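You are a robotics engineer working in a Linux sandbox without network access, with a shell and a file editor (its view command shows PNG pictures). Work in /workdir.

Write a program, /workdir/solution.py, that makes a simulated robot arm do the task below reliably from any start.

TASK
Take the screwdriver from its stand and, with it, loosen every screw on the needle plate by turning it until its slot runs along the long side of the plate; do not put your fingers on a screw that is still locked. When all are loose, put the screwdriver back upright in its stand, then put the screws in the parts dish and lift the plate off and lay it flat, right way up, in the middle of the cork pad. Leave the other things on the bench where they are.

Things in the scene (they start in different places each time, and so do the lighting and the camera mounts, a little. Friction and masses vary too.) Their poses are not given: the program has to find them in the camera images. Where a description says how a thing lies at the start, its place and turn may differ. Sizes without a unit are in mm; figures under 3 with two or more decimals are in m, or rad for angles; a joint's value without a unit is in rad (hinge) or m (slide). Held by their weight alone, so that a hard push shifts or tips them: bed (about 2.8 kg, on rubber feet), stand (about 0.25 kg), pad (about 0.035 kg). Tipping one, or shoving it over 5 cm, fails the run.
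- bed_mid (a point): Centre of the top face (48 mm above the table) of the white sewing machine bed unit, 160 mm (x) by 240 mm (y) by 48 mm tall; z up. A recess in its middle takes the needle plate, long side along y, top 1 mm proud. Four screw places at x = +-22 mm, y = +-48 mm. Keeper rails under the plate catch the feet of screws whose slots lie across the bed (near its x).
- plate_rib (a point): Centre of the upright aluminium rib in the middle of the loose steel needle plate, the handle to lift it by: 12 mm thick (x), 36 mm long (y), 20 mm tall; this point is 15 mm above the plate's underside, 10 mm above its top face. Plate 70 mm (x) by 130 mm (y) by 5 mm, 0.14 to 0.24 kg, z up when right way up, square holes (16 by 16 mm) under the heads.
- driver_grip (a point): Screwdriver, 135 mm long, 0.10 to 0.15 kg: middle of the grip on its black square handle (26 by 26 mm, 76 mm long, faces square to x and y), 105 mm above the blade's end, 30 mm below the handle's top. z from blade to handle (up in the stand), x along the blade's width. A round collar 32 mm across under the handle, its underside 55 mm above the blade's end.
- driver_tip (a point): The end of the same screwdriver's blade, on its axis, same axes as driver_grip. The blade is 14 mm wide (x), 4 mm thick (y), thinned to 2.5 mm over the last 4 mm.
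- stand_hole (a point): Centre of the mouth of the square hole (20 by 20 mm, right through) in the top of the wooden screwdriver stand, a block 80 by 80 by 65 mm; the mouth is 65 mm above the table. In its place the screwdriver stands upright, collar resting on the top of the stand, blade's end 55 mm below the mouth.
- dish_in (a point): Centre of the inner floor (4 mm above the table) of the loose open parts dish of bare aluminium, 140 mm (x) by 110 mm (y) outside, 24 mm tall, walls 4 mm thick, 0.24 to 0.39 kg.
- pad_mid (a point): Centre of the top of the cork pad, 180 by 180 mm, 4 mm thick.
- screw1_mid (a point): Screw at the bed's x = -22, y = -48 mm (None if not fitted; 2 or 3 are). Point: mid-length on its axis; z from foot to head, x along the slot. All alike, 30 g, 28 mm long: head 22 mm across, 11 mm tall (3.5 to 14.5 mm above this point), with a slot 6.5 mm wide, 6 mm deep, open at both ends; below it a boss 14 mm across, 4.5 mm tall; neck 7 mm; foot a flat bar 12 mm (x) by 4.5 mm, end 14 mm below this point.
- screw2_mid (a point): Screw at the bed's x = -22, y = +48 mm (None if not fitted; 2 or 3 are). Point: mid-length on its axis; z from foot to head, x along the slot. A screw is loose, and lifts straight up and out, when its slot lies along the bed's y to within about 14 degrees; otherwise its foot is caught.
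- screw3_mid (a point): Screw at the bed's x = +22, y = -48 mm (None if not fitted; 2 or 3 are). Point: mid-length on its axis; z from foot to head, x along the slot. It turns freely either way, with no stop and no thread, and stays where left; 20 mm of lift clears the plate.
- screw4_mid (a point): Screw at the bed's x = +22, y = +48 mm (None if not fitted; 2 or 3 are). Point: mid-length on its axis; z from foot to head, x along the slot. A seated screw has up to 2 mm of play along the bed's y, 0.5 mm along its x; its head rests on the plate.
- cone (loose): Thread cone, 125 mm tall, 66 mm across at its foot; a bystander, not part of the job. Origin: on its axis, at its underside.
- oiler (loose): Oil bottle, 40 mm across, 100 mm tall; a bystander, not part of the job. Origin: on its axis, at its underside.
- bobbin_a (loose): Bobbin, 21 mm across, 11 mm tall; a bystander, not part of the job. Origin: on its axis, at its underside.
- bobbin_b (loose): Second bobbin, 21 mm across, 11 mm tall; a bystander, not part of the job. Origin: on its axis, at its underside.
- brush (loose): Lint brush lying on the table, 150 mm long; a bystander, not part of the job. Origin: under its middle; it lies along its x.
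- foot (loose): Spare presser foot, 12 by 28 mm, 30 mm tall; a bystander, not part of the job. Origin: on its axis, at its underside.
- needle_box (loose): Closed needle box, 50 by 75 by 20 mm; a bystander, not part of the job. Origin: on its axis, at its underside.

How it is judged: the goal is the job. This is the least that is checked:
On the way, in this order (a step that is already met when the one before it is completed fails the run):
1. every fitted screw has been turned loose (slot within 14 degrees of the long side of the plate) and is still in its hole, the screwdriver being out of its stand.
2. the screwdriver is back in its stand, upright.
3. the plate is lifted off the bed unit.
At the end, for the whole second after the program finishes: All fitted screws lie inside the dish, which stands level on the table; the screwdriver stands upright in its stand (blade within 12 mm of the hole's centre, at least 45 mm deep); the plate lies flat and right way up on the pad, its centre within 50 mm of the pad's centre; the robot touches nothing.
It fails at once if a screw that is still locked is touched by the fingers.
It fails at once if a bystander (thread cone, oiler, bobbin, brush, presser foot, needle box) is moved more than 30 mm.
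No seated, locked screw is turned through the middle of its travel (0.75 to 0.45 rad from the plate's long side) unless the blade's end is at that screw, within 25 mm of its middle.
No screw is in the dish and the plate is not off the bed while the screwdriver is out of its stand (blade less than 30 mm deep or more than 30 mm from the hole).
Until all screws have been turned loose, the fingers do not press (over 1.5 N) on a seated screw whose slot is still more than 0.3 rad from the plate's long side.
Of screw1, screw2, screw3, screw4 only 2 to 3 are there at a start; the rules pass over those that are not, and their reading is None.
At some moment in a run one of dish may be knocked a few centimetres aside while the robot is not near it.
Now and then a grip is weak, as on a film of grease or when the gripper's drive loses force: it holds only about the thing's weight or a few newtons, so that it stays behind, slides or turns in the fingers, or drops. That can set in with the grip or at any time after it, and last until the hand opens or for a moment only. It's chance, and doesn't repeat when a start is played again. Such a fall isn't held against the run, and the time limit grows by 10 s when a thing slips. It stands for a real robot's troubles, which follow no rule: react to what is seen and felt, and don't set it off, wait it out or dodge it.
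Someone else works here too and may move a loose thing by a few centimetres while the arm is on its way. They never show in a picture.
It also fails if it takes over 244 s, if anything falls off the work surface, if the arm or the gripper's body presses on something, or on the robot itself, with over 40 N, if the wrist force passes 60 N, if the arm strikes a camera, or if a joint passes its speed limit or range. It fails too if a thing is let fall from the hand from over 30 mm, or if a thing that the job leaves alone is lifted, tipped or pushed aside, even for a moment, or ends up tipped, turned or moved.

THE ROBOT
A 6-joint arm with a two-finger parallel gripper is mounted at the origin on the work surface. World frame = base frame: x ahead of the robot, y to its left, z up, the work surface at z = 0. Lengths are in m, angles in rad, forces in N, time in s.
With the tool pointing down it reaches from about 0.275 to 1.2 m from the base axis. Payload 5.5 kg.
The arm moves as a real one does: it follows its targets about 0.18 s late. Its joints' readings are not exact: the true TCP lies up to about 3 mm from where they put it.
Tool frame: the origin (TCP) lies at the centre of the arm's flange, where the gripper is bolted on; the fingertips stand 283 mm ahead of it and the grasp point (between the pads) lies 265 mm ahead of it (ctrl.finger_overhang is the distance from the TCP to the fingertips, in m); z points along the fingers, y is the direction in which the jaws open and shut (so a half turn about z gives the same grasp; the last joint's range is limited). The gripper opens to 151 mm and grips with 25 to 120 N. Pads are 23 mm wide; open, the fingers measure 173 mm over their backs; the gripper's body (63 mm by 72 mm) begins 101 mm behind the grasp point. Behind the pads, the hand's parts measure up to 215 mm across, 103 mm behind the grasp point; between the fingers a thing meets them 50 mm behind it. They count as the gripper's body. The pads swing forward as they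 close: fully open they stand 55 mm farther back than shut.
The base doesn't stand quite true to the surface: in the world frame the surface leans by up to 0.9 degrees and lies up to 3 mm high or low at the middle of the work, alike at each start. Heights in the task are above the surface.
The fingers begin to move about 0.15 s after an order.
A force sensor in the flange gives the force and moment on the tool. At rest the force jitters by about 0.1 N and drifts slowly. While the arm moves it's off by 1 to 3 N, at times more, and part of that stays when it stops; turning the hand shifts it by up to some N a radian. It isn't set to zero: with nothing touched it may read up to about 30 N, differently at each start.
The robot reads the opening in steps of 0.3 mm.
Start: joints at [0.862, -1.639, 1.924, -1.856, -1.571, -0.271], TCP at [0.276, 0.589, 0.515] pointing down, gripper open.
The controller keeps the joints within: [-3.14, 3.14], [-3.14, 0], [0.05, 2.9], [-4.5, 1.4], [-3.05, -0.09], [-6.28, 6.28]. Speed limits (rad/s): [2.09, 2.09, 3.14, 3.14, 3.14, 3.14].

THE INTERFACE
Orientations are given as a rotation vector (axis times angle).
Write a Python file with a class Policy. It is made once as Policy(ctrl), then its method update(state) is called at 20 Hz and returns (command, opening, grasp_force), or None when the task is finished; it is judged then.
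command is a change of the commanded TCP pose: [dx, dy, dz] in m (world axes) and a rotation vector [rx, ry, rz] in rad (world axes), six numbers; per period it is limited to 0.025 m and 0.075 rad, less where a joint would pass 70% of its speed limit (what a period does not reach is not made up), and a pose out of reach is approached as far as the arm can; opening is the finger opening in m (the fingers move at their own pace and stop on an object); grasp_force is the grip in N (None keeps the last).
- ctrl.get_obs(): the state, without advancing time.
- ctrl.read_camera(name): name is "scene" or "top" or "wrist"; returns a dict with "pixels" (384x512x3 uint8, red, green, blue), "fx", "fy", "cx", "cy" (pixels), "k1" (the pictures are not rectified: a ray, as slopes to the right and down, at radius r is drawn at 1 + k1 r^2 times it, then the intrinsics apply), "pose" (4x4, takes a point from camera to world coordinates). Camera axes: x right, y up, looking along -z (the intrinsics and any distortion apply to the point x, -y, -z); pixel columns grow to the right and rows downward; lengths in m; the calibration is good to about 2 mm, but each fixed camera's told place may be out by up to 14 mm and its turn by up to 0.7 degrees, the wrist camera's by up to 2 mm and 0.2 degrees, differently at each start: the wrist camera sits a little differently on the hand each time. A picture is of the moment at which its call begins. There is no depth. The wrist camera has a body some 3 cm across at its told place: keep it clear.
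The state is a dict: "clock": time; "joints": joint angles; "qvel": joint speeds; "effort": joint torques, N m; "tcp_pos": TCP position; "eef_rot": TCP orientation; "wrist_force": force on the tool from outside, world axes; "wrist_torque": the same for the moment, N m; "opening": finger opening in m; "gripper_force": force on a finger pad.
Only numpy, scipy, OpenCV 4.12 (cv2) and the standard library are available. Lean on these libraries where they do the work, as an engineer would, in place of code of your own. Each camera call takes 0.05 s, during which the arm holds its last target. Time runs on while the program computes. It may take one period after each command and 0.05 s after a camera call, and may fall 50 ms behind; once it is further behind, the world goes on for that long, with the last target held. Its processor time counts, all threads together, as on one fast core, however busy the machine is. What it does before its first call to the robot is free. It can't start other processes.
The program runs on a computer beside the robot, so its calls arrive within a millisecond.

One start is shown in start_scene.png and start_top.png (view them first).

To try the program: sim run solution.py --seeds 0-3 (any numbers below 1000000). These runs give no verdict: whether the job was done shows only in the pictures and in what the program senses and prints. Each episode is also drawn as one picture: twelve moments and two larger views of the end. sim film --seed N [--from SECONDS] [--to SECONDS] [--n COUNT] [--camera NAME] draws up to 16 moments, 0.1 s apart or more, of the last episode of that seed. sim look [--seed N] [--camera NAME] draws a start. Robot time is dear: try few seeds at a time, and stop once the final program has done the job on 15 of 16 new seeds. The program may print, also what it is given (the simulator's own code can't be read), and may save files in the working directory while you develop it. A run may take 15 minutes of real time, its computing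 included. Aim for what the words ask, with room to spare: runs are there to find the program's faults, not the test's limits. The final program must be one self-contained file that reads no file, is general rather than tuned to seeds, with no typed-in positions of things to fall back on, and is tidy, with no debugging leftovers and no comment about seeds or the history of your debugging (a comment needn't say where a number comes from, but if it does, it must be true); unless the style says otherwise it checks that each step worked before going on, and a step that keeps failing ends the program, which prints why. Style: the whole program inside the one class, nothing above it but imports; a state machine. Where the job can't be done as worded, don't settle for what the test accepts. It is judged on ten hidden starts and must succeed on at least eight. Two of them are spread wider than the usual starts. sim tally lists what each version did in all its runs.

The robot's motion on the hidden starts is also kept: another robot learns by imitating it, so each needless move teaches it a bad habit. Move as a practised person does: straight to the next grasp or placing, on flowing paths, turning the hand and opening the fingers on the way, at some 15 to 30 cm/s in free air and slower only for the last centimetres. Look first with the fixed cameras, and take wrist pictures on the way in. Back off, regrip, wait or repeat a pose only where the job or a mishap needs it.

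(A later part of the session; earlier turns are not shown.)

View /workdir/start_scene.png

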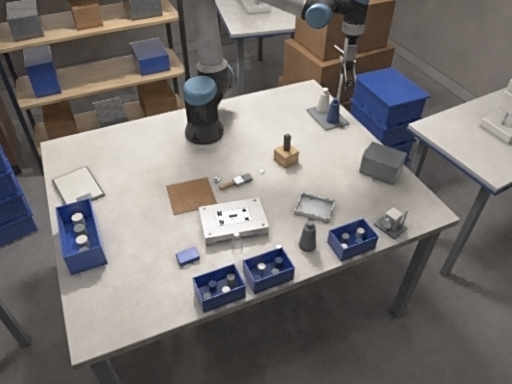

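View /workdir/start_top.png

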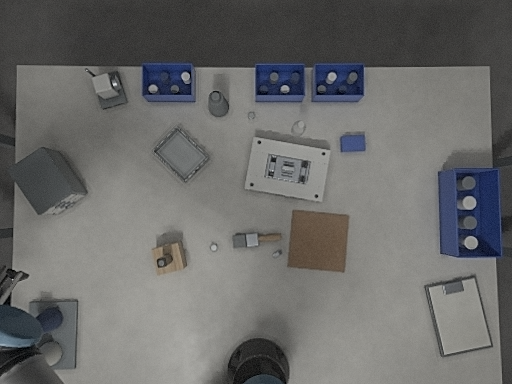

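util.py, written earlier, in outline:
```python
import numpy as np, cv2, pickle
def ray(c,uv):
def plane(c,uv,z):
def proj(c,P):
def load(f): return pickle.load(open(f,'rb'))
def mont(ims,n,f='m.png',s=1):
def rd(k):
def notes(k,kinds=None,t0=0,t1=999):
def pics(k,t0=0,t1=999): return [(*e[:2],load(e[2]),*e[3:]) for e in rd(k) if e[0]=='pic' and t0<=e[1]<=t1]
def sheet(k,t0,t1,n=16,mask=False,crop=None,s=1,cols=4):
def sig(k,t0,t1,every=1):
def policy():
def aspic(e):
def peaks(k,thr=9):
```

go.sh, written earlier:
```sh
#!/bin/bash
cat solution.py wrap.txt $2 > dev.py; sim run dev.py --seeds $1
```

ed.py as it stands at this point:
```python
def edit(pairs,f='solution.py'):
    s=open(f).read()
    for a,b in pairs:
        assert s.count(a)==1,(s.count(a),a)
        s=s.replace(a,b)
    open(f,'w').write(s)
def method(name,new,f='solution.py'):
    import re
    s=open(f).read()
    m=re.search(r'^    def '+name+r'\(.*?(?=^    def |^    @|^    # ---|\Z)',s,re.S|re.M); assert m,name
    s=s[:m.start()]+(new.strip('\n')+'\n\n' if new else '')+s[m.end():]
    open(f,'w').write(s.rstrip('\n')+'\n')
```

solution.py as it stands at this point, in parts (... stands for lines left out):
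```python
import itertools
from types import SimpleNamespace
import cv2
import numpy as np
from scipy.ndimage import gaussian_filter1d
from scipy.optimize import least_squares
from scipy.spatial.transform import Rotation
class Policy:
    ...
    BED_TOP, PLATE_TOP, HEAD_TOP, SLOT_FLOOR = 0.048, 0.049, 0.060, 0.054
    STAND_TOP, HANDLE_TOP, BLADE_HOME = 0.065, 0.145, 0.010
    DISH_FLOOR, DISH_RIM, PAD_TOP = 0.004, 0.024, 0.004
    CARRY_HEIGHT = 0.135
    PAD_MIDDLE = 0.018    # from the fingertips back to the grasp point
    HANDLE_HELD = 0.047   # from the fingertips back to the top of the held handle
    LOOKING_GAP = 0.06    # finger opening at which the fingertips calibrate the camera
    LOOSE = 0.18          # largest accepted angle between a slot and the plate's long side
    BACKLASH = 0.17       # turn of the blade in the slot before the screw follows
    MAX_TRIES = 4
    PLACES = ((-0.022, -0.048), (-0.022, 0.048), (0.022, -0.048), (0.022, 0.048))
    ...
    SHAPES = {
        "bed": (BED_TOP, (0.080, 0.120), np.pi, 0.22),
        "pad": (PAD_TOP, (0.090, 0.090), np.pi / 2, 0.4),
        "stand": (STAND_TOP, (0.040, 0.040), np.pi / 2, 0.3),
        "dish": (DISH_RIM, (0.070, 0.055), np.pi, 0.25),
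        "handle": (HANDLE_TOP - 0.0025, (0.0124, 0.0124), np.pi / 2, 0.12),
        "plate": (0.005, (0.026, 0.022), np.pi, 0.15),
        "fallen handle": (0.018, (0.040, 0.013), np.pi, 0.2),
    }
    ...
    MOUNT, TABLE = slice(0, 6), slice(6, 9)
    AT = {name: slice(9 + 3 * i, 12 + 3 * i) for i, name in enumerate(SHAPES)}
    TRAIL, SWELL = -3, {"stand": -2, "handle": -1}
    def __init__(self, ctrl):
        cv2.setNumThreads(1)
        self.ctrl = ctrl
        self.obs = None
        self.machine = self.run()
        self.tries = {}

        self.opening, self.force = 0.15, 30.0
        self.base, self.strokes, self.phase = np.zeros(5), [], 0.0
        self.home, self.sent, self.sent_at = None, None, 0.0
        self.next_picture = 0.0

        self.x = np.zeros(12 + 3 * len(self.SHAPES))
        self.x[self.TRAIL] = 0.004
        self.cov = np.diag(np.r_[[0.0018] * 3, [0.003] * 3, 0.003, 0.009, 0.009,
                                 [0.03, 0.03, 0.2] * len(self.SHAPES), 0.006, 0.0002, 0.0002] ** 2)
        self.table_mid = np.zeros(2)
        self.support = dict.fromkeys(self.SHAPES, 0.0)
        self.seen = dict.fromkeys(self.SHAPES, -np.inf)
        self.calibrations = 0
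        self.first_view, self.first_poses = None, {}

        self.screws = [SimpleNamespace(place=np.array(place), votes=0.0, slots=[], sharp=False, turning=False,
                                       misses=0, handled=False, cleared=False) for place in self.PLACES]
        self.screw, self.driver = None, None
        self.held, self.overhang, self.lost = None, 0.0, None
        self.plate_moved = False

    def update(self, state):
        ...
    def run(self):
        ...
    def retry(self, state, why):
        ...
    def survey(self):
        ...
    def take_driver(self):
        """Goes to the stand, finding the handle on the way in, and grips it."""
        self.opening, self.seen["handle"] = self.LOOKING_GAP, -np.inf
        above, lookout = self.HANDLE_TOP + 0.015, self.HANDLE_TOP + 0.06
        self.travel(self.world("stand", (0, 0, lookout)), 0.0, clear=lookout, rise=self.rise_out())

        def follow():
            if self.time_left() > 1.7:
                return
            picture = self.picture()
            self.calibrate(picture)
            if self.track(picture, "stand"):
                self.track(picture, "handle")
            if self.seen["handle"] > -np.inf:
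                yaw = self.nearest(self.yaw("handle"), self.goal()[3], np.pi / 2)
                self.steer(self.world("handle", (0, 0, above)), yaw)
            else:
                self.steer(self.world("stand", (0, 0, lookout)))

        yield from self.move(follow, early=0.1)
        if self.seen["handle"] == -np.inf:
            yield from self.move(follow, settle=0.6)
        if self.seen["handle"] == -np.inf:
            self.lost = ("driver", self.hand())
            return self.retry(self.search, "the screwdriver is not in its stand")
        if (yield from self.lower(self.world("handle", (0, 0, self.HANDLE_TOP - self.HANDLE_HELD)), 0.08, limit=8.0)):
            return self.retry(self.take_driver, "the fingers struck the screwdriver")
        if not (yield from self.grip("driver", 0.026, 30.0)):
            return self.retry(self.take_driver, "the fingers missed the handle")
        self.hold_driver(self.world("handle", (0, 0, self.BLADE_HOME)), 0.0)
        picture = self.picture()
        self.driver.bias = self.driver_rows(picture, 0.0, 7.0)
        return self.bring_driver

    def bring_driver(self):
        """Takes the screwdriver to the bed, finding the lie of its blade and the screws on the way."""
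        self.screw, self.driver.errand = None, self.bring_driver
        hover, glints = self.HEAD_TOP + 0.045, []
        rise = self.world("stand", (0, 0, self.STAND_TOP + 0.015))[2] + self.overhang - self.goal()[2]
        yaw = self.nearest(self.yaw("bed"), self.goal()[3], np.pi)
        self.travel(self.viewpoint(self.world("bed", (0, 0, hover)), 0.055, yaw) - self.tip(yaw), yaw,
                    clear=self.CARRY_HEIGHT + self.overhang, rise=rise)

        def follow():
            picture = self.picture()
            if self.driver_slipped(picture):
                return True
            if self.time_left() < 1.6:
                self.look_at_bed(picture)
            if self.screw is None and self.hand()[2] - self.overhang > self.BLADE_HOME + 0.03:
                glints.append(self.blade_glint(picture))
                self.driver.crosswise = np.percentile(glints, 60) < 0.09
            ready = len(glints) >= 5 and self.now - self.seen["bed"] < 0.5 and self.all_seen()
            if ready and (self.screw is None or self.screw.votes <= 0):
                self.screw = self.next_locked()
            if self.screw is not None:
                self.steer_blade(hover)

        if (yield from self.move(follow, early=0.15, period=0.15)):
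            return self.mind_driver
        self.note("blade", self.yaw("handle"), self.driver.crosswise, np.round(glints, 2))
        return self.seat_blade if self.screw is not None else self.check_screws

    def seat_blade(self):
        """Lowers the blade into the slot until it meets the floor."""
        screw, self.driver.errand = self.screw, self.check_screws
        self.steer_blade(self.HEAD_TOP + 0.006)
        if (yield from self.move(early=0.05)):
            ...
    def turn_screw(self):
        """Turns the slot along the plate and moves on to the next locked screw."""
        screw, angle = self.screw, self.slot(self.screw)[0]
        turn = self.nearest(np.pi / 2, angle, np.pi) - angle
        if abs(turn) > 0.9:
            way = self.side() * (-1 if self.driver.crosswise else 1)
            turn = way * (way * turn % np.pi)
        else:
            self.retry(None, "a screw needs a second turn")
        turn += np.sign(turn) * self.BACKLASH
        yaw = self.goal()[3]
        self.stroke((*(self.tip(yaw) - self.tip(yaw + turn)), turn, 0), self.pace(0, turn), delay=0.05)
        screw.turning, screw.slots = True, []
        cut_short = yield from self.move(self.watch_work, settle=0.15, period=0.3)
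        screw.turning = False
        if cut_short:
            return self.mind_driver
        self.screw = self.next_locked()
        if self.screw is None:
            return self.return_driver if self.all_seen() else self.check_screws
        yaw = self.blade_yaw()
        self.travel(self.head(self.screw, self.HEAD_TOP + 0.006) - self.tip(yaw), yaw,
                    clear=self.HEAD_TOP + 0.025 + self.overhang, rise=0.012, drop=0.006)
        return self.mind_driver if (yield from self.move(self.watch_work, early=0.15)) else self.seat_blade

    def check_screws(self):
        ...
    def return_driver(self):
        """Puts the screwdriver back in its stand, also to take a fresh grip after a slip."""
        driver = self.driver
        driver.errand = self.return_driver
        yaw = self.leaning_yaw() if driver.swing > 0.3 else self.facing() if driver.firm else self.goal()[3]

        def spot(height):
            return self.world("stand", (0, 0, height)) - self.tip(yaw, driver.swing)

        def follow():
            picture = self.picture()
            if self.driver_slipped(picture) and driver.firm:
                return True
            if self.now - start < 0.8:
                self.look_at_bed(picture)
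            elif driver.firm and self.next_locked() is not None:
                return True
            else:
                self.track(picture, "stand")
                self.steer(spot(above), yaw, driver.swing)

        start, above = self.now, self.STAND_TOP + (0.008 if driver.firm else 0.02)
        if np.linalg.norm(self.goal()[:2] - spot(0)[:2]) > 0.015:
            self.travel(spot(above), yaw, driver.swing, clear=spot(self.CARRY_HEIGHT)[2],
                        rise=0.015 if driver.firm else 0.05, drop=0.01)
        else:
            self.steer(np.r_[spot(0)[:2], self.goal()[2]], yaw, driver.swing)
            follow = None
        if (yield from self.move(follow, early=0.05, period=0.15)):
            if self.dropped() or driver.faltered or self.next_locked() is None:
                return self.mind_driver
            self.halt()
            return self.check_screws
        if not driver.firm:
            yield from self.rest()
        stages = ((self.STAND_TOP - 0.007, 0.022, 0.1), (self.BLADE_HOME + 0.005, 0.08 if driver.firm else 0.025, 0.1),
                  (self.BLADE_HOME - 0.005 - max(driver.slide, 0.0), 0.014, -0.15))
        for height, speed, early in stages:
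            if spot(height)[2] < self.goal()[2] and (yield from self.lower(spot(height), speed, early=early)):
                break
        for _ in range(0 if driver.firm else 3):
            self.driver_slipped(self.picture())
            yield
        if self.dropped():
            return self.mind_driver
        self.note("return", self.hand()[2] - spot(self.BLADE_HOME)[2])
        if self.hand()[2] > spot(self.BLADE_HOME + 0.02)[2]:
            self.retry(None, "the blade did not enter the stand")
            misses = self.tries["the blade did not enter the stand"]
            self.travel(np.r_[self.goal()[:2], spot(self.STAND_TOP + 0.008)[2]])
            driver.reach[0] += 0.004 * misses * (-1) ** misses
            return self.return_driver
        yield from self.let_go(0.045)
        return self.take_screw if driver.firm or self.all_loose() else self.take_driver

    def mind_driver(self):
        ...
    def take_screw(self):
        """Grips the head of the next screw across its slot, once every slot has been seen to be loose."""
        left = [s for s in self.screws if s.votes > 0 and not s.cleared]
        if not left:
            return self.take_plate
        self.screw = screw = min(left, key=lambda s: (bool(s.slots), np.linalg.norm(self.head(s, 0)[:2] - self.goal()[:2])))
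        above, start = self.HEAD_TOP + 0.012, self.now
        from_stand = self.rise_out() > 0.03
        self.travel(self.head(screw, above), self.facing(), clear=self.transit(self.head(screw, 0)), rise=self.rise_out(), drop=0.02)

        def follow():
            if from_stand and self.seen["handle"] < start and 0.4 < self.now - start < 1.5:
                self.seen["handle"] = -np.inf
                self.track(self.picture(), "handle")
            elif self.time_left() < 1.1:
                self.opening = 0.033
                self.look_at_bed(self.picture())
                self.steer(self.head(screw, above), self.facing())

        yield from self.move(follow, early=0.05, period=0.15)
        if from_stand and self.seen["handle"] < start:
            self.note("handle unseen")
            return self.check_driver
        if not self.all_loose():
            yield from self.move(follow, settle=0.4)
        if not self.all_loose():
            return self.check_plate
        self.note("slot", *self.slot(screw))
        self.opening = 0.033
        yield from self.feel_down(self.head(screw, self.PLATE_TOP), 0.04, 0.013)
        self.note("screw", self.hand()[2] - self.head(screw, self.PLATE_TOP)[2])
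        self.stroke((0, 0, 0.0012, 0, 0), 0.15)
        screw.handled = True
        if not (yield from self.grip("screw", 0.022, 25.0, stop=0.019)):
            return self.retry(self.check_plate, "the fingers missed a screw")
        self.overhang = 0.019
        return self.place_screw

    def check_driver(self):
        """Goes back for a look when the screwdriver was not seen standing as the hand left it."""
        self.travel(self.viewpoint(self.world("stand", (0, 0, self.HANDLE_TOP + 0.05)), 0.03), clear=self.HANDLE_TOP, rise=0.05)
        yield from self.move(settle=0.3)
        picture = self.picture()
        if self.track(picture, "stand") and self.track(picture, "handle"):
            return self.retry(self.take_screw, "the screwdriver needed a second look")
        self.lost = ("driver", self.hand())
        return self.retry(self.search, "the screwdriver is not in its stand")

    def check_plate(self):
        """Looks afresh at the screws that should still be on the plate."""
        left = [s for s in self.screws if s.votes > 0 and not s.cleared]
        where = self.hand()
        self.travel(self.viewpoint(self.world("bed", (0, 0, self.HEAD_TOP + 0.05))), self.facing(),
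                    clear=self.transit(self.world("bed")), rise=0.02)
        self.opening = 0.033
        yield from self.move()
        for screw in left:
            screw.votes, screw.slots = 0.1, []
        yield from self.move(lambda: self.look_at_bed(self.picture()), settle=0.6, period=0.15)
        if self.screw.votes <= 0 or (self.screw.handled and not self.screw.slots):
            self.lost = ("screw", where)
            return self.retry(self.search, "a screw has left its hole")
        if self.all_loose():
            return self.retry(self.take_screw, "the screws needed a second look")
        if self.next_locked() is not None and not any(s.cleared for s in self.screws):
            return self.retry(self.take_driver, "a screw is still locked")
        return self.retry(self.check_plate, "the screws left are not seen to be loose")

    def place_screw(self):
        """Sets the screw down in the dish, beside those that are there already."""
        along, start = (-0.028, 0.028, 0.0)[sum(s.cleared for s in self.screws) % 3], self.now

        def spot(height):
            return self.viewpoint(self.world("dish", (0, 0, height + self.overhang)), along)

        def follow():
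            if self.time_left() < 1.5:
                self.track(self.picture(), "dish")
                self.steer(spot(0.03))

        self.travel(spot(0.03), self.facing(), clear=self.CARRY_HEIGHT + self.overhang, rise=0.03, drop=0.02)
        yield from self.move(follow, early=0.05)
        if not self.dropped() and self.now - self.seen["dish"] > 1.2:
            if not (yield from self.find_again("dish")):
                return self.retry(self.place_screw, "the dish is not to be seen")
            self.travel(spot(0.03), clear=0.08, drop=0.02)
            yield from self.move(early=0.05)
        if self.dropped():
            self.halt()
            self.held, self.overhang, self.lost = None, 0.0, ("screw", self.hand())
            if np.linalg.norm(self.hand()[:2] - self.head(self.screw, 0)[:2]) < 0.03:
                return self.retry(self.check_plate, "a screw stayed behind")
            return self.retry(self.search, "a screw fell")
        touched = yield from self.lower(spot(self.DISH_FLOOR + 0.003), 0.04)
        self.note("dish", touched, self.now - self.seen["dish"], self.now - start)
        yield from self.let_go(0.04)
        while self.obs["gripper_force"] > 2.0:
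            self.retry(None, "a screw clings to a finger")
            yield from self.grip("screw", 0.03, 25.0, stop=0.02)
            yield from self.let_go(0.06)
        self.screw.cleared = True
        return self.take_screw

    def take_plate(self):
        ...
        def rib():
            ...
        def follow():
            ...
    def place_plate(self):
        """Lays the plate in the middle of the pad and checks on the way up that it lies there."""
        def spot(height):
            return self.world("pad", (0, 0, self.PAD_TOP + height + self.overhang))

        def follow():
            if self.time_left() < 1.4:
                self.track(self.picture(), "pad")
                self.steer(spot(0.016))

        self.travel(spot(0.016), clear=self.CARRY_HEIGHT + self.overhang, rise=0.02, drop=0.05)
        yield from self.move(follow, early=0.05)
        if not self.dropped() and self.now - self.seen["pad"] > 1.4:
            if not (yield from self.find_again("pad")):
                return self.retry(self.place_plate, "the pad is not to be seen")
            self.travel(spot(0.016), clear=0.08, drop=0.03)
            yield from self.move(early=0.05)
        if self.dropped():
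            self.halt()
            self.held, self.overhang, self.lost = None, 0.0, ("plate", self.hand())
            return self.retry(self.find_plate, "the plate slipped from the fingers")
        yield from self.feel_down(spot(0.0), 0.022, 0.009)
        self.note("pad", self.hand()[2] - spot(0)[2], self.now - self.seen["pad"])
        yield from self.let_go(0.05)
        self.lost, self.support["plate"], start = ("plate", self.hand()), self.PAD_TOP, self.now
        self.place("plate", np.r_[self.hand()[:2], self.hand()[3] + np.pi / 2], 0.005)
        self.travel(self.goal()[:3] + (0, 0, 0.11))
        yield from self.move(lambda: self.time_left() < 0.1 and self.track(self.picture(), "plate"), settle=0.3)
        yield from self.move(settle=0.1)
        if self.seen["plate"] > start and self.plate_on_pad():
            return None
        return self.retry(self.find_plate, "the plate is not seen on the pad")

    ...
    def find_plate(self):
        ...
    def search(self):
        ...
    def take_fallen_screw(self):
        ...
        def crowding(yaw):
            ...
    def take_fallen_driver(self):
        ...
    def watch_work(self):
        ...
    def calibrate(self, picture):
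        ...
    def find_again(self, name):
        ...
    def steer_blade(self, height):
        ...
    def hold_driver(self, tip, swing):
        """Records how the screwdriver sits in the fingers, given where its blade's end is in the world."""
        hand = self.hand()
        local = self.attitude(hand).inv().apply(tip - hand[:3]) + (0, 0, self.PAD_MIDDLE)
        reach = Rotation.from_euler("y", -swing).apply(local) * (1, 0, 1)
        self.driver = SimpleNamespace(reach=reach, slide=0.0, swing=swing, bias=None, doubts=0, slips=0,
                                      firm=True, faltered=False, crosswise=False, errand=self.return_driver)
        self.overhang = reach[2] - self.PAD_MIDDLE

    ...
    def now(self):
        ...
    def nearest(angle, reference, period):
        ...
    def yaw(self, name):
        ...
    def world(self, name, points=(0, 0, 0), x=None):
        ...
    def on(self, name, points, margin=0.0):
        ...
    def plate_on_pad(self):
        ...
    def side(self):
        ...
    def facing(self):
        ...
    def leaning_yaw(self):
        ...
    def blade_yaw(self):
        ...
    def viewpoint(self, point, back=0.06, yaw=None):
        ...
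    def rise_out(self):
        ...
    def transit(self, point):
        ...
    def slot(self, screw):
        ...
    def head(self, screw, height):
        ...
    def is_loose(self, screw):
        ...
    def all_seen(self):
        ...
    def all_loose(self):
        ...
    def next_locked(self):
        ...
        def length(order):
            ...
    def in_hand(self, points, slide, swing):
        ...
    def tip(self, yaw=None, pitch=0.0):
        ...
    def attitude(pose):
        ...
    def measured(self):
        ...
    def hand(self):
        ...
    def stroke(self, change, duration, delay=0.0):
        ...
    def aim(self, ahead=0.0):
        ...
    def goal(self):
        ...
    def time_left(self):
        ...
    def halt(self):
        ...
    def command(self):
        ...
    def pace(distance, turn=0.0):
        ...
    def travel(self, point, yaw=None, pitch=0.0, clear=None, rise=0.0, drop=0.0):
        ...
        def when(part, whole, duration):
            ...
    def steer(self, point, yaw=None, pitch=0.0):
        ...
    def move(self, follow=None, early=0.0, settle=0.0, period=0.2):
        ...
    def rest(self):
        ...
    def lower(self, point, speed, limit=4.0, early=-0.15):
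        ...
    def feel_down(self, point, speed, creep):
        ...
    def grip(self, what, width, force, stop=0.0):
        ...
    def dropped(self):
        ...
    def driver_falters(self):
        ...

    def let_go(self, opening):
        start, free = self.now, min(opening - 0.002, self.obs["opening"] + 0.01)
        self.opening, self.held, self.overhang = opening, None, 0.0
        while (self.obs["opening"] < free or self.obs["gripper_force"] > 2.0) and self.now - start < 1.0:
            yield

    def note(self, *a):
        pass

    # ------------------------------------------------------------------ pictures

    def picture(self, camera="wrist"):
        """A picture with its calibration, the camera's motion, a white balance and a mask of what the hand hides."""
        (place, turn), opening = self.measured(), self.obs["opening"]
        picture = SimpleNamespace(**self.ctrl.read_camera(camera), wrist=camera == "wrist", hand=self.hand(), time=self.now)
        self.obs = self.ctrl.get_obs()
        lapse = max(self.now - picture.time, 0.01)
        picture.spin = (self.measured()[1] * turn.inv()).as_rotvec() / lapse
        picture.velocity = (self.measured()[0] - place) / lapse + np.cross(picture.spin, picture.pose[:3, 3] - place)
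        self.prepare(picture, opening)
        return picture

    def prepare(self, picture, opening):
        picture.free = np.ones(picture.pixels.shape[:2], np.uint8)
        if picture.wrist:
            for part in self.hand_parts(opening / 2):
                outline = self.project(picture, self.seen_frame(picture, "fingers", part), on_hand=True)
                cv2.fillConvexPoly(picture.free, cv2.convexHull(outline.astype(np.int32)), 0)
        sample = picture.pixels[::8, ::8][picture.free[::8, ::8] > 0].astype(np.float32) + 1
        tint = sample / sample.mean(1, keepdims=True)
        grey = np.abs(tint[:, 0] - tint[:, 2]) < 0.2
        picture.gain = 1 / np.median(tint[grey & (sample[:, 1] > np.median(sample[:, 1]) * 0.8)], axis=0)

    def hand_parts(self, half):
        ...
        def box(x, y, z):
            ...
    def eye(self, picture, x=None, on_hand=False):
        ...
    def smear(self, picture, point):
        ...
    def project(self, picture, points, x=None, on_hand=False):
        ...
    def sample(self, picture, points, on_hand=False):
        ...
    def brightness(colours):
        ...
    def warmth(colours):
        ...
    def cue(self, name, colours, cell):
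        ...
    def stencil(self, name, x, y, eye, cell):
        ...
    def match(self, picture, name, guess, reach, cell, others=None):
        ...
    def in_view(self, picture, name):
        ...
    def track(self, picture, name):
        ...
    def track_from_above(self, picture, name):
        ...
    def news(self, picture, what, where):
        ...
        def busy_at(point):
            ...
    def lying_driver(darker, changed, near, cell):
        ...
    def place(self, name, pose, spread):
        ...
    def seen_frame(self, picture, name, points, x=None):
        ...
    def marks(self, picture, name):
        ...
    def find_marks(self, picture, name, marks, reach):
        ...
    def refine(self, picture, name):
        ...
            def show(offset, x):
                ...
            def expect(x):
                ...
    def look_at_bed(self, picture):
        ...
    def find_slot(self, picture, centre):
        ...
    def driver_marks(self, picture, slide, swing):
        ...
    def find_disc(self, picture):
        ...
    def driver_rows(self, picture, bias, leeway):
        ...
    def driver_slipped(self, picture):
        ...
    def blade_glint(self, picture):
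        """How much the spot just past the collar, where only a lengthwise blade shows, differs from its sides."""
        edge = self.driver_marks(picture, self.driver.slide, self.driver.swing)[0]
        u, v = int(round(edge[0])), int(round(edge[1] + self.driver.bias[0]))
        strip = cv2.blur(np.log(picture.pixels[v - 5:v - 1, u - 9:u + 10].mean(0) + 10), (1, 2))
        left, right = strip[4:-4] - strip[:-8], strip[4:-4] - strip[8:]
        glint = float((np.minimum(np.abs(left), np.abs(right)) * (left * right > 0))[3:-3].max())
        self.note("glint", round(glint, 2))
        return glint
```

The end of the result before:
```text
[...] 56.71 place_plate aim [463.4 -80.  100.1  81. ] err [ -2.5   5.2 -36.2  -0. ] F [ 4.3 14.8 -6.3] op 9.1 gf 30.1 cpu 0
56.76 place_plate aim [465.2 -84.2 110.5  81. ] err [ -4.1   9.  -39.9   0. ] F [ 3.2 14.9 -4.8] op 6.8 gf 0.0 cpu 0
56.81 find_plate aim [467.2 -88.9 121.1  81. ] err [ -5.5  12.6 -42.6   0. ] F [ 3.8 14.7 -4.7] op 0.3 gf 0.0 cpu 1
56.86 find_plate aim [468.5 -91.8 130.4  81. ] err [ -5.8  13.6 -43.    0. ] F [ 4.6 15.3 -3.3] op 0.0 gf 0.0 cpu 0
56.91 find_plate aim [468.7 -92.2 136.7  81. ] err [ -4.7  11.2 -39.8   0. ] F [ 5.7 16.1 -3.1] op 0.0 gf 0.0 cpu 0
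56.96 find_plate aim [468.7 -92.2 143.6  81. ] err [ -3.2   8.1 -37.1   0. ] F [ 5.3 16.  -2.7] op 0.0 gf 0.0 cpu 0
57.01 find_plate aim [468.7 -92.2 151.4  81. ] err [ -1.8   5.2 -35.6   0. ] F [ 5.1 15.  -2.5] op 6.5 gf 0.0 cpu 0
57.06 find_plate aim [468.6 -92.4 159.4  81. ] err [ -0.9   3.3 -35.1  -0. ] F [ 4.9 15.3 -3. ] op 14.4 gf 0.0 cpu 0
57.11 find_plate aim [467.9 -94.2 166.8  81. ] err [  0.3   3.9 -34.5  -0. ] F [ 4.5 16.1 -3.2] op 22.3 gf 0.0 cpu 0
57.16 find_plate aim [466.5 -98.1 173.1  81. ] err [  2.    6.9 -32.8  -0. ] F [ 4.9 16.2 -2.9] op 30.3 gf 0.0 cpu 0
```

```bash
cd /workdir && cat > e22.py <<'E'
from ed import *
edit([
('''        yield from self.feel_down(self.head(screw, self.PLATE_TOP), 0.04, 0.013)
        self.note("screw", self.hand()[2] - self.head(screw, self.PLATE_TOP)[2])
        self.stroke((0, 0, 0.0012, 0, 0), 0.15)
''','''        if (yield from self.lower(self.head(screw, self.PLATE_TOP + 0.001), 0.035)):
            self.note("screw touched")
            self.stroke((0, 0, 0.002, 0, 0), 0.15)
'''),
('''        yield from self.feel_down(spot(0.0), 0.022, 0.009)
''','''        if not (yield from self.lower(spot(0.005), 0.022, early=0.1)):
            yield from self.lower(spot(-0.006), 0.009, limit=3.0)
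'''),
('self.overhang = 0.019\n','self.overhang = 0.0185\n'),
('''        if (yield from self.move(follow, early=0.15, period=0.15)):
            return self.mind_driver
        self.note("blade"''','''        if (yield from self.move(follow, early=0.15, period=0.15)):
            return self.mind_driver
        if self.screw is None and (yield from self.move(follow, early=0.15, settle=0.6, period=0.15)):
            return self.mind_driver
        self.note("blade"'''),
('''        else:
            self.retry(None, "a screw needs a second turn")
''','''        if screw.turned:
            self.mishap("a screw needs a second turn")
'''),
('screw.turning, screw.slots = True, []','screw.turning, screw.turned, screw.slots = True, True, []'),
('misses=0, handled=False,','turned=False, misses=0, handled=False,'),
('''            self.retry(None, "the blade did not enter the stand")
            misses = self.tries["the blade did not enter the stand"]
''','''            misses = self.mishap("the blade did not enter the stand")
'''),
('self.retry(None, "a screw clings to a finger")','self.mishap("a screw clings to a finger")'),
('''        along, start = (-0.028, 0.028, 0.0)[sum(s.cleared for s in self.screws) % 3], self.now
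''','''        along = (-0.028, 0.028, 0.0)[sum(s.cleared for s in self.screws) % 3]
'''),
('''        touched = yield from self.lower(spot(self.DISH_FLOOR + 0.003), 0.04)
        self.note("dish", touched, self.now - self.seen["dish"], self.now - start)
''','''        yield from self.lower(spot(self.DISH_FLOOR + 0.003), 0.04)
'''),
('''        self.lost, self.support["plate"], start = ("plate", self.hand()), self.PAD_TOP, self.now
''','''        self.lost, self.support["plate"], self.seen["plate"] = ("plate", self.hand()), self.PAD_TOP, -np.inf
'''),
('''        yield from self.move(lambda: self.time_left() < 0.1 and self.track(self.picture(), "plate"), settle=0.3)
        yield from self.move(settle=0.1)
        if self.seen["plate"] > start and self.plate_on_pad():
''','''        yield from self.move(look_back, settle=0.3)
        if self.seen["plate"] > -np.inf and self.plate_on_pad():
'''),
('''        self.travel(spot(0.016), clear=self.CARRY_HEIGHT + self.overhang, rise=0.02, drop=0.05)
''','''        def look_back():
            if self.time_left() < 0.1 and self.seen["plate"] == -np.inf:
                self.track(self.picture(), "plate")

        self.travel(spot(0.016), clear=self.CARRY_HEIGHT + self.overhang, rise=0.02, drop=0.05)
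'''),
('''        self.prepare(picture, opening)
        return picture

    def prepare(self, picture, opening):
''',''),
('''        picture.gain = 1 / np.median(tint[grey & (sample[:, 1] > np.median(sample[:, 1]) * 0.8)], axis=0)
''','''        picture.gain = 1 / np.median(tint[grey & (sample[:, 1] > np.median(sample[:, 1]) * 0.8)], axis=0)
        return picture
'''),
('''        picture = self.picture()
        self.driver.bias = self.driver_rows(picture, 0.0, 7.0)''','''        self.driver.bias = self.driver_rows(self.picture(), 0.0, 7.0)'''),
])
method('feel_down','')
method('retry','''
    def mishap(self, why):
        """Reports a mishap and gives its count; ends the program when it keeps happening."""
        self.tries[why] = self.tries.get(why, 0) + 1
        if self.tries[why] > self.MAX_TRIES:
            raise RuntimeError(why)
        print(f"{self.now:.1f} s: {why}")
        return self.tries[why]

    def retry(self, state, why):
        """Counts a mishap and gives the state that deals with it."""
        self.mishap(why)
        return state
''')
E
python e22.py && cp solution.py src.py && cat > strip.py <<'E'
import re
s=open('src.py').read()
s=s.replace('    def note(self, *a):\n        pass\n\n','')
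s=re.sub(r'        self\.note\("refine".*\n.*\n','',s)
s=re.sub(r'(?m)^ *self\.note\(.*\n','',s)
s=s.replace('        glint = float((np.minimum(np.abs(left), np.abs(right)) * (left * right > 0))[3:-3].max())\n        return glint\n','        return float((np.minimum(np.abs(left), np.abs(right)) * (left * right > 0))[3:-3].max())\n')
open('solution.py','w').write(s)
E
sed -i 's/cat solution.py/cat src.py/' go.sh; sed -i "s/f='solution.py'/f='src.py'/" ed.py
python strip.py; python -m pyflakes solution.py 2>&1|head; grep -n "note(" solution.py; awk 'length>125{print FILENAME": "FNR": "length}' solution.py; python -c "import solution"; ./go.sh 21-24
```

```text
solution.py:272:13: redefinition of unused 'follow' from line 254
solution.py: 328: 133
solution.py: 357: 128
seed 21: ran (56.92 s, 0.77 s of it while the program computed)
  peaks (forces smoothed over 0.04 s; joint_speed as a share of its limit): {'wrist_N': 18.09, 'joint_speed': 0.44}; upsets: ['dish knocked at 31.5 s']
  printed:
    log 31
    6.7 blade -0.0955 False [0.   0.52 0.24 0.13 0.12 0.29 0.32 0.37 0.34 0.33]
    8.3 seat True -0.0016
    14.2 seat True -0.0017
    20.9 seat True -0.0018
    28.1 return -0.0009
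    31.1 slot 1.5449 [-0.0003  0.    ]
    37.2 slot 1.5651 [ 0.0004 -0.    ]
    43.0 slot 1.5367 [-0.  0.]
    54.2 pad 0.0005 1.35
    end 55.6 mount/table [-0.1  0.  -0.8 -1.9  4.2 -2.9 -0.6  1.4  7.4]
seed 22: ran (60.76 s, 0.76 s of it while the program computed)
  peaks (forces smoothed over 0.04 s; joint_speed as a share of its limit): {'wrist_N': 15.99, 'joint_speed': 0.43}
  printed:
    log 33
    6.8 blade -0.3195 False [0.34 0.65 0.15 0.16 0.16 0.15 0.24 0.29 0.29]
    8.3 seat True -0.0011
    13.5 seat True -0.0017
    19.0 seat True -0.0017
    25.4 return -0.001
    28.1 slot 1.5281 [-0.0008  0.0001]
    36.2 slot 1.5402 [ 0.0001 -0.    ]
    44.4 slot 1.5355 [-0.0005  0.0001]
    58.1 pad 0.0005 1.35
    end 59.5 mount/table [-0.5  1.2  0.3 -2.9  2.8 -4.8 -0.7  0.2  7.1]
seed 23: ran (45.5 s, 0.7 s of it while the program computed)
  peaks (forces smoothed over 0.04 s; joint_speed as a share of its limit): {'wrist_N': 18.1, 'joint_speed': 0.43}; upsets: ['dish was moved 27 mm at 1.5 s', 'dish knocked at 31.7 s']
  printed:
    log 30
    6.3 blade 0.4637 False [0.41 0.65 0.05 0.25 0.32 0.33]
    7.8 seat True -0.0019
    13.8 seat True -0.0025
    20.1 return -0.0013
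    23.0 slot 1.5805 [-0.0009 -0.    ]
    30.6 slot 1.6227 [-0.0005 -0.0001]
    42.9 pad -0.0008 1.5
    end 44.2 mount/table [-1.4  1.3 -1.2 -1.   0.3 -1.2  1.5 -0.4  4.9]
seed 24: ran (60.13 s, 0.78 s of it while the program computed)
  peaks (forces smoothed over 0.04 s; joint_speed as a share of its limit): {'wrist_N': 19.8, 'joint_speed': 0.43}; upsets: ['dish was moved 35 mm at 2.4 s', 'dish knocked at 38.8 s']
  printed:
    log 32
    6.3 blade -0.1702 False [0.66 0.65 0.33 0.15 0.54 0.   0.33 0.37]
    7.9 seat True -0.0023
    14.4 seat True -0.0017
    20.3 seat True -0.0017
    26.2 return -0.0008
    29.1 slot 1.5356 [-0.0006  0.0001]
    35.4 slot 1.5327 [-0.0003  0.    ]
    37.1 s: a screw stayed behind
    38.6 s: the screws needed a second look
    39.3 slot 1.5511 [-0.0002  0.    ]
    45.7 slot 1.5307 [ 0.0001 -0.    ]
    57.4 pad -0.0009 1.5
    end 58.8 mount/table [ 0.8 -1.  -0.3 -2.5  0.3 -4.   0.6 -1.8  5.2]
seed 21 drawn, picture: /workdir/pics/film_40_21.png
seed 22 drawn, picture: /workdir/pics/film_40_22.png
seed 23 drawn, picture: /workdir/pics/film_40_23.png
seed 24 drawn, picture: /workdir/pics/film_40_24.png
4 run
```

View /workdir/pics/film_40_24.png

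```bash
cd /workdir && python -c "
from util import *
for k in (30,31,32,33): grips(k)
sig(32,36.2,37.3)
notes(33,['state'])
"; sim tally | tail -3
```

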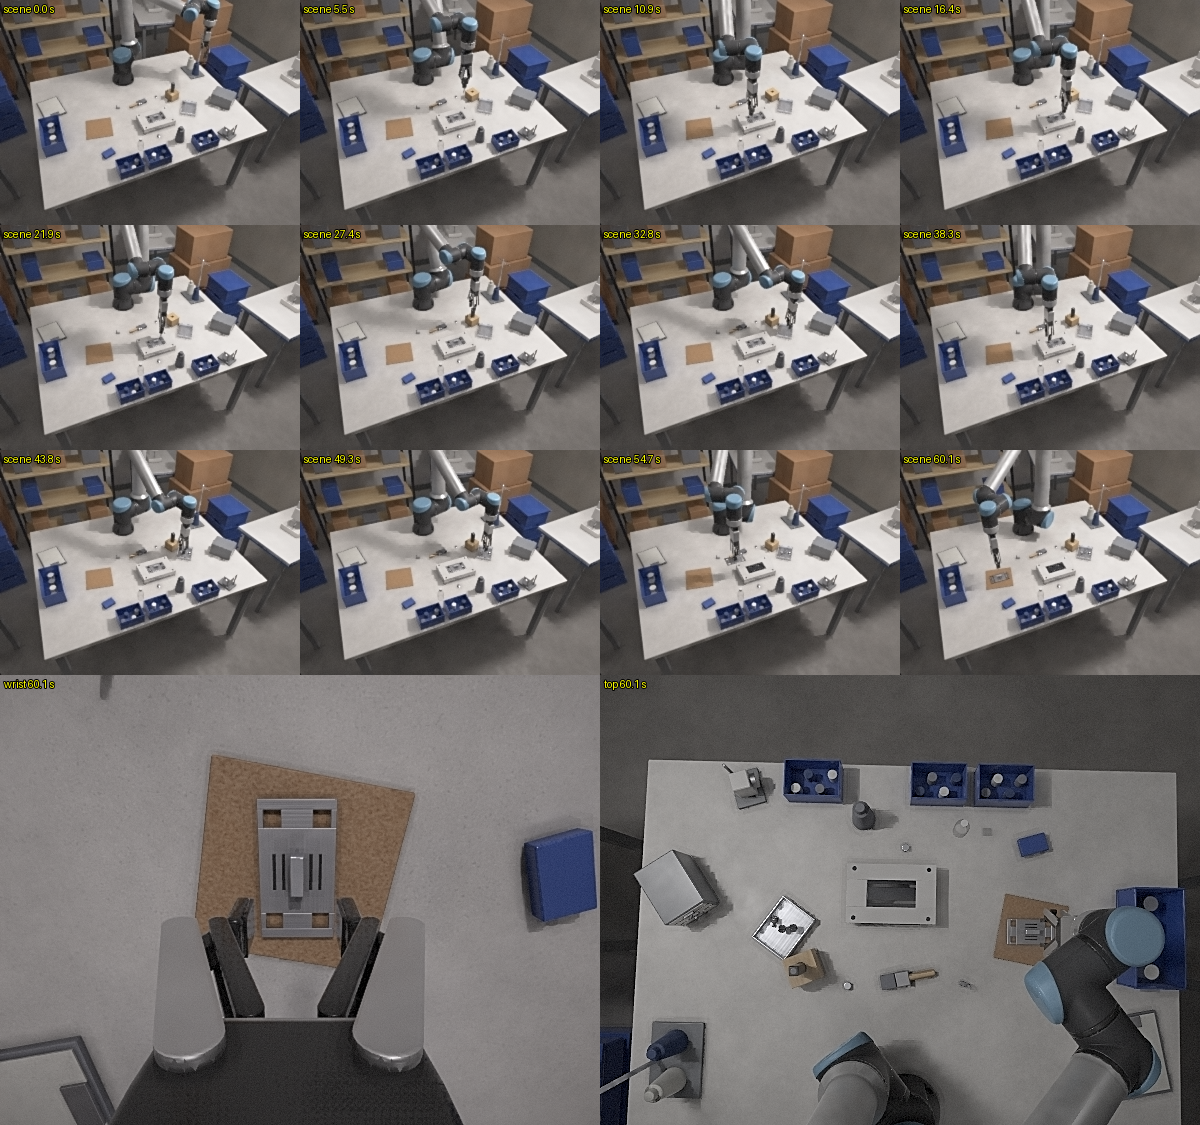

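```text
30 4:25mm/31N/16.30s 24:19mm/16N/3.75s 32:19mm/17N/3.60s 39:10mm/31N/3.90s
31 4:25mm/30N/24.16s 32:19mm/17N/3.15s 38:19mm/18N/2.60s 44:19mm/18N/3.15s 51:10mm/31N/3.75s
32 4:25mm/30N/22.35s 30:19mm/18N/3.05s 37:19mm/18N/0.15s 41:19mm/18N/3.20s 47:19mm/18N/3.10s 54:10mm/31N/4.10s
33 4:25mm/31N/21.21s 29:19mm/18N/4.00s 37:19mm/18N/3.80s 46:19mm/18N/4.35s 54:10mm/31N/3.95s
36.23 take_screw aim [605.3 100.   50.6  90.3] err [-0.1  0.   1.1 -0. ] F [-2.  -3.9  5.5] op 32.9 gf 0.0 cpu 0
36.27 take_screw aim [605.3 100.   50.6  90.3] err [-0.1  0.   0.7 -0. ] F [-2.1 -4.1  5.7] op 32.9 gf 0.0 cpu 0
36.33 take_screw aim [605.3 100.   50.6  90.3] err [-0.1  0.   0.4 -0. ] F [-2.2 -3.9  5.7] op 32.9 gf 0.0 cpu 0
36.38 take_screw aim [605.3 100.   50.6  90.3] err [-0.   0.   0.2 -0. ] F [-2.1 -4.   5.4] op 32.9 gf 0.0 cpu 0
36.42 take_screw aim [605.3 100.   50.6  90.3] err [-0.   0.   0.1 -0. ] F [-2.1 -3.9  5.6] op 32.9 gf 0.0 cpu 0
36.48 take_screw aim [605.3 100.   50.6  90.3] err [-0.  -0.   0.1 -0. ] F [-2.1 -4.1  5.4] op 26.8 gf 0.0 cpu 0
36.52 take_screw aim [605.3 100.   50.6  90.3] err [ 0.  -0.   0.1 -0. ] F [-3.6 -3.7 11.9] op 20.0 gf 13.9 cpu 0
36.58 take_screw aim [605.3 100.   50.6  90.3] err [ 0.2 -0.   0.2  0. ] F [-2.8 -3.7  8.5] op 19.4 gf 17.8 cpu 0
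36.62 place_screw aim [605.3 100.   51.8  90.3] err [ 0.2 -0.  -0.9 -0. ] F [-2.9 -3.7  8.5] op 19.4 gf 17.9 cpu 1
36.67 place_screw aim [605.3 100.   55.3  90.3] err [ 0.2 -0.  -4.5  0. ] F [-2.7 -3.9  8.4] op 19.4 gf 17.9 cpu 0
36.73 place_screw aim [605.3 100.   61.   90.3] err [  0.1  -0.  -10.   -0. ] F [-1.9 -4.2  4.5] op 19.4 gf 17.7 cpu 0
36.77 place_screw aim [605.3 100.   68.6  90.3] err [ -0.1   0.  -16.9  -0. ] F [-1.7 -4.1  3.6] op 20.9 gf 6.5 cpu 0
36.83 place_screw aim [605.1 100.4  87.9  90.3] err [ -0.1  -0.4 -31.   -0. ] F [-2.3 -4.5  3.3] op 21.2 gf 4.6 cpu 3
36.92 place_screw aim [604.2 102.5  98.9  90.3] err [  1.   -2.4 -37.9  -0. ] F [-2.1 -3.9  3.2] op 21.2 gf 3.4 cpu 0
36.98 place_screw aim [602.6 106.1 109.9  90.3] err [  2.2  -5.9 -43.4  -0. ] F [-2.7 -4.8  3.3] op 21.2 gf 3.2 cpu 0
37.02 place_screw aim [598.  116.7 128.7  90.3] err [  6.6 -15.  -44.2  -0. ] F [-1.4 -5.   4.8] op 21.2 gf 1.0 cpu 4
37.12 check_plate aim [595.  122.4 137.5  90.3] err [  9.5 -19.3 -44.   -0. ] F [-0.2 -6.9  5.8] op 19.1 gf 0.0 cpu 0
37.17 check_plate aim [592.9 123.4 142.9  90.3] err [ 10.2 -17.5 -40.6  -0. ] F [ 0.2 -5.2  3.7] op 19.1 gf 0.0 cpu 0
37.23 check_plate aim [592.3 118.6 143.6  90.3] err [  8.9  -8.4 -31.3  -0. ] F [-1.6 -3.9  5.8] op 19.1 gf 0.0 cpu 0
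37.27 check_plate aim [591.9 111.3 143.6  90.3] err [  7.3   3.  -21.8  -0. ] F [-2.8 -1.8  5.9] op 19.1 gf 0.0 cpu 0
0.05 state survey
0.75 state take_driver
4.45 state bring_driver
6.81 state seat_blade
8.36 state turn_screw
12.31 state seat_blade
13.56 state turn_screw
17.76 state seat_blade
19.06 state turn_screw
21.31 state return_driver
25.61 state take_screw
29.31 state place_screw
33.36 state take_screw
37.41 state place_screw
41.26 state take_screw
45.61 state place_screw
50.01 state take_plate
54.31 state place_plate
59.46 state None
version 15, dev.py: 3 runs, on seeds 12,15,20; peak wrist force 42 N, highest fall 1 mm, largest shift of a thing to be left alone 0 mm
version 16, dev.py: 4 runs, on seeds 21-24; peak wrist force 20 N, highest fall 6 mm, largest shift of a thing to be left alone 0 mm
The program as it stands hasn't run.
```

```bash
cd /workdir && python - <<'E'
from ed import *
edit([
('''        if np.linalg.norm(self.goal()[:2] - spot(0)[:2]) > 0.015:
''','''        far = np.linalg.norm(self.goal()[:2] - spot(0)[:2]) > 0.015
        if far:
'''),
('''            follow = None
        if (yield from self.move(follow, early=0.05, period=0.15)):''','''        if (yield from self.move(follow if far else None, early=0.05, period=0.15)):'''),
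('''        self.travel(self.head(screw, above), self.facing(), clear=self.transit(self.head(screw, 0)), rise=self.rise_out(), drop=0.02)
''','''        self.travel(self.head(screw, above), self.facing(), clear=self.transit(self.head(screw, 0)),
                    rise=self.rise_out(), drop=0.02)
'''),
('''        self.travel(self.viewpoint(self.world("stand", (0, 0, self.HANDLE_TOP + 0.05)), 0.03), clear=self.HANDLE_TOP, rise=0.05)
''','''        lookout = self.viewpoint(self.world("stand", (0, 0, self.HANDLE_TOP + 0.05)), 0.03)
        self.travel(lookout, clear=self.HANDLE_TOP, rise=0.05)
'''),
('''            screw.votes, screw.slots = 0.1, []
''','''            screw.votes, screw.slots = 0.1, []
'''),
('''        self.screws = [SimpleNamespace(''','''        # Votes count the pictures that show a screw at a place, less those that show an empty hole.
        self.screws = [SimpleNamespace('''),
('''        """Records how the screwdriver sits in the fingers, given where its blade's end is in the world."""
''','''        """Records how the screwdriver sits in the fingers, given where its blade's end is in the world.

        It can slide along its axis and swing about the jaws' axis; crosswise means the blade lies along the jaws' axis.
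        """
'''),
])
E
python strip.py; python -m pyflakes solution.py; sim run solution.py --seeds 200-207
```

```text
seed 200: ran (49.39 s, 0.69 s of it while the program computed)
  peaks (forces smoothed over 0.04 s; joint_speed as a share of its limit): {'wrist_N': 13.63, 'joint_speed': 0.44}
seed 201: ran (55.25 s, 0.75 s of it while the program computed)
  peaks (forces smoothed over 0.04 s; joint_speed as a share of its limit): {'wrist_N': 14.03, 'joint_speed': 0.43}; upsets: ['dish knocked at 39.4 s']
seed 202: ran (57.64 s, 0.74 s of it while the program computed)
  peaks (forces smoothed over 0.04 s; joint_speed as a share of its limit): {'wrist_N': 15.57, 'joint_speed': 0.43}; upsets: ['dish knocked at 18.4 s']
  printed:
    35.4 s: a screw stayed behind
    37.1 s: the screws needed a second look
seed 203: ran (60.88 s, 0.63 s of it while the program computed)
  peaks (forces smoothed over 0.04 s; joint_speed as a share of its limit): {'wrist_N': 14.97, 'joint_speed': 0.43}; upsets: ['dish was moved 23 mm at 3.7 s', 'dish knocked at 22.2 s']
  printed:
    29.6 s: the screws needed a second look
seed 204: ran (58.48 s, 0.58 s of it while the program computed)
  peaks (forces smoothed over 0.04 s; joint_speed as a share of its limit): {'wrist_N': 18.9, 'joint_speed': 0.44}; upsets: ['dish knocked at 49.5 s']
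  printed:
    30.0 s: the screws needed a second look
seed 205: ran (56.21 s, 0.66 s of it while the program computed)
  peaks (forces smoothed over 0.04 s; joint_speed as a share of its limit): {'wrist_N': 19.77, 'joint_speed': 0.43}; upsets: ['dish was moved 21 mm at 3.7 s', 'dish knocked at 42.1 s']
seed 206: ran (62.23 s, 0.72 s of it while the program computed)
  peaks (forces smoothed over 0.04 s; joint_speed as a share of its limit): {'wrist_N': 17.94, 'joint_speed': 0.43}; upsets: ['dish was moved 22 mm at 32.5 s', 'dish knocked at 49.2 s']
seed 207: ran (48.52 s, 0.62 s of it while the program computed)
  peaks (forces smoothed over 0.04 s; joint_speed as a share of its limit): {'wrist_N': 14.87, 'joint_speed': 0.43}; upsets: ['dish was moved 16 mm at 1.6 s', 'dish knocked at 7.1 s']
seed 200 drawn, picture: /workdir/pics/film_48_200.png
seed 201 drawn, picture: /workdir/pics/film_48_201.png
seed 202 drawn, picture: /workdir/pics/film_48_202.png
seed 203 drawn, picture: /workdir/pics/film_48_203.png
seed 204 drawn, picture: /workdir/pics/film_48_204.png
seed 205 drawn, picture: /workdir/pics/film_48_205.png
seed 206 drawn, picture: /workdir/pics/film_48_206.png
seed 207 drawn, picture: /workdir/pics/film_48_207.png
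8 run
```

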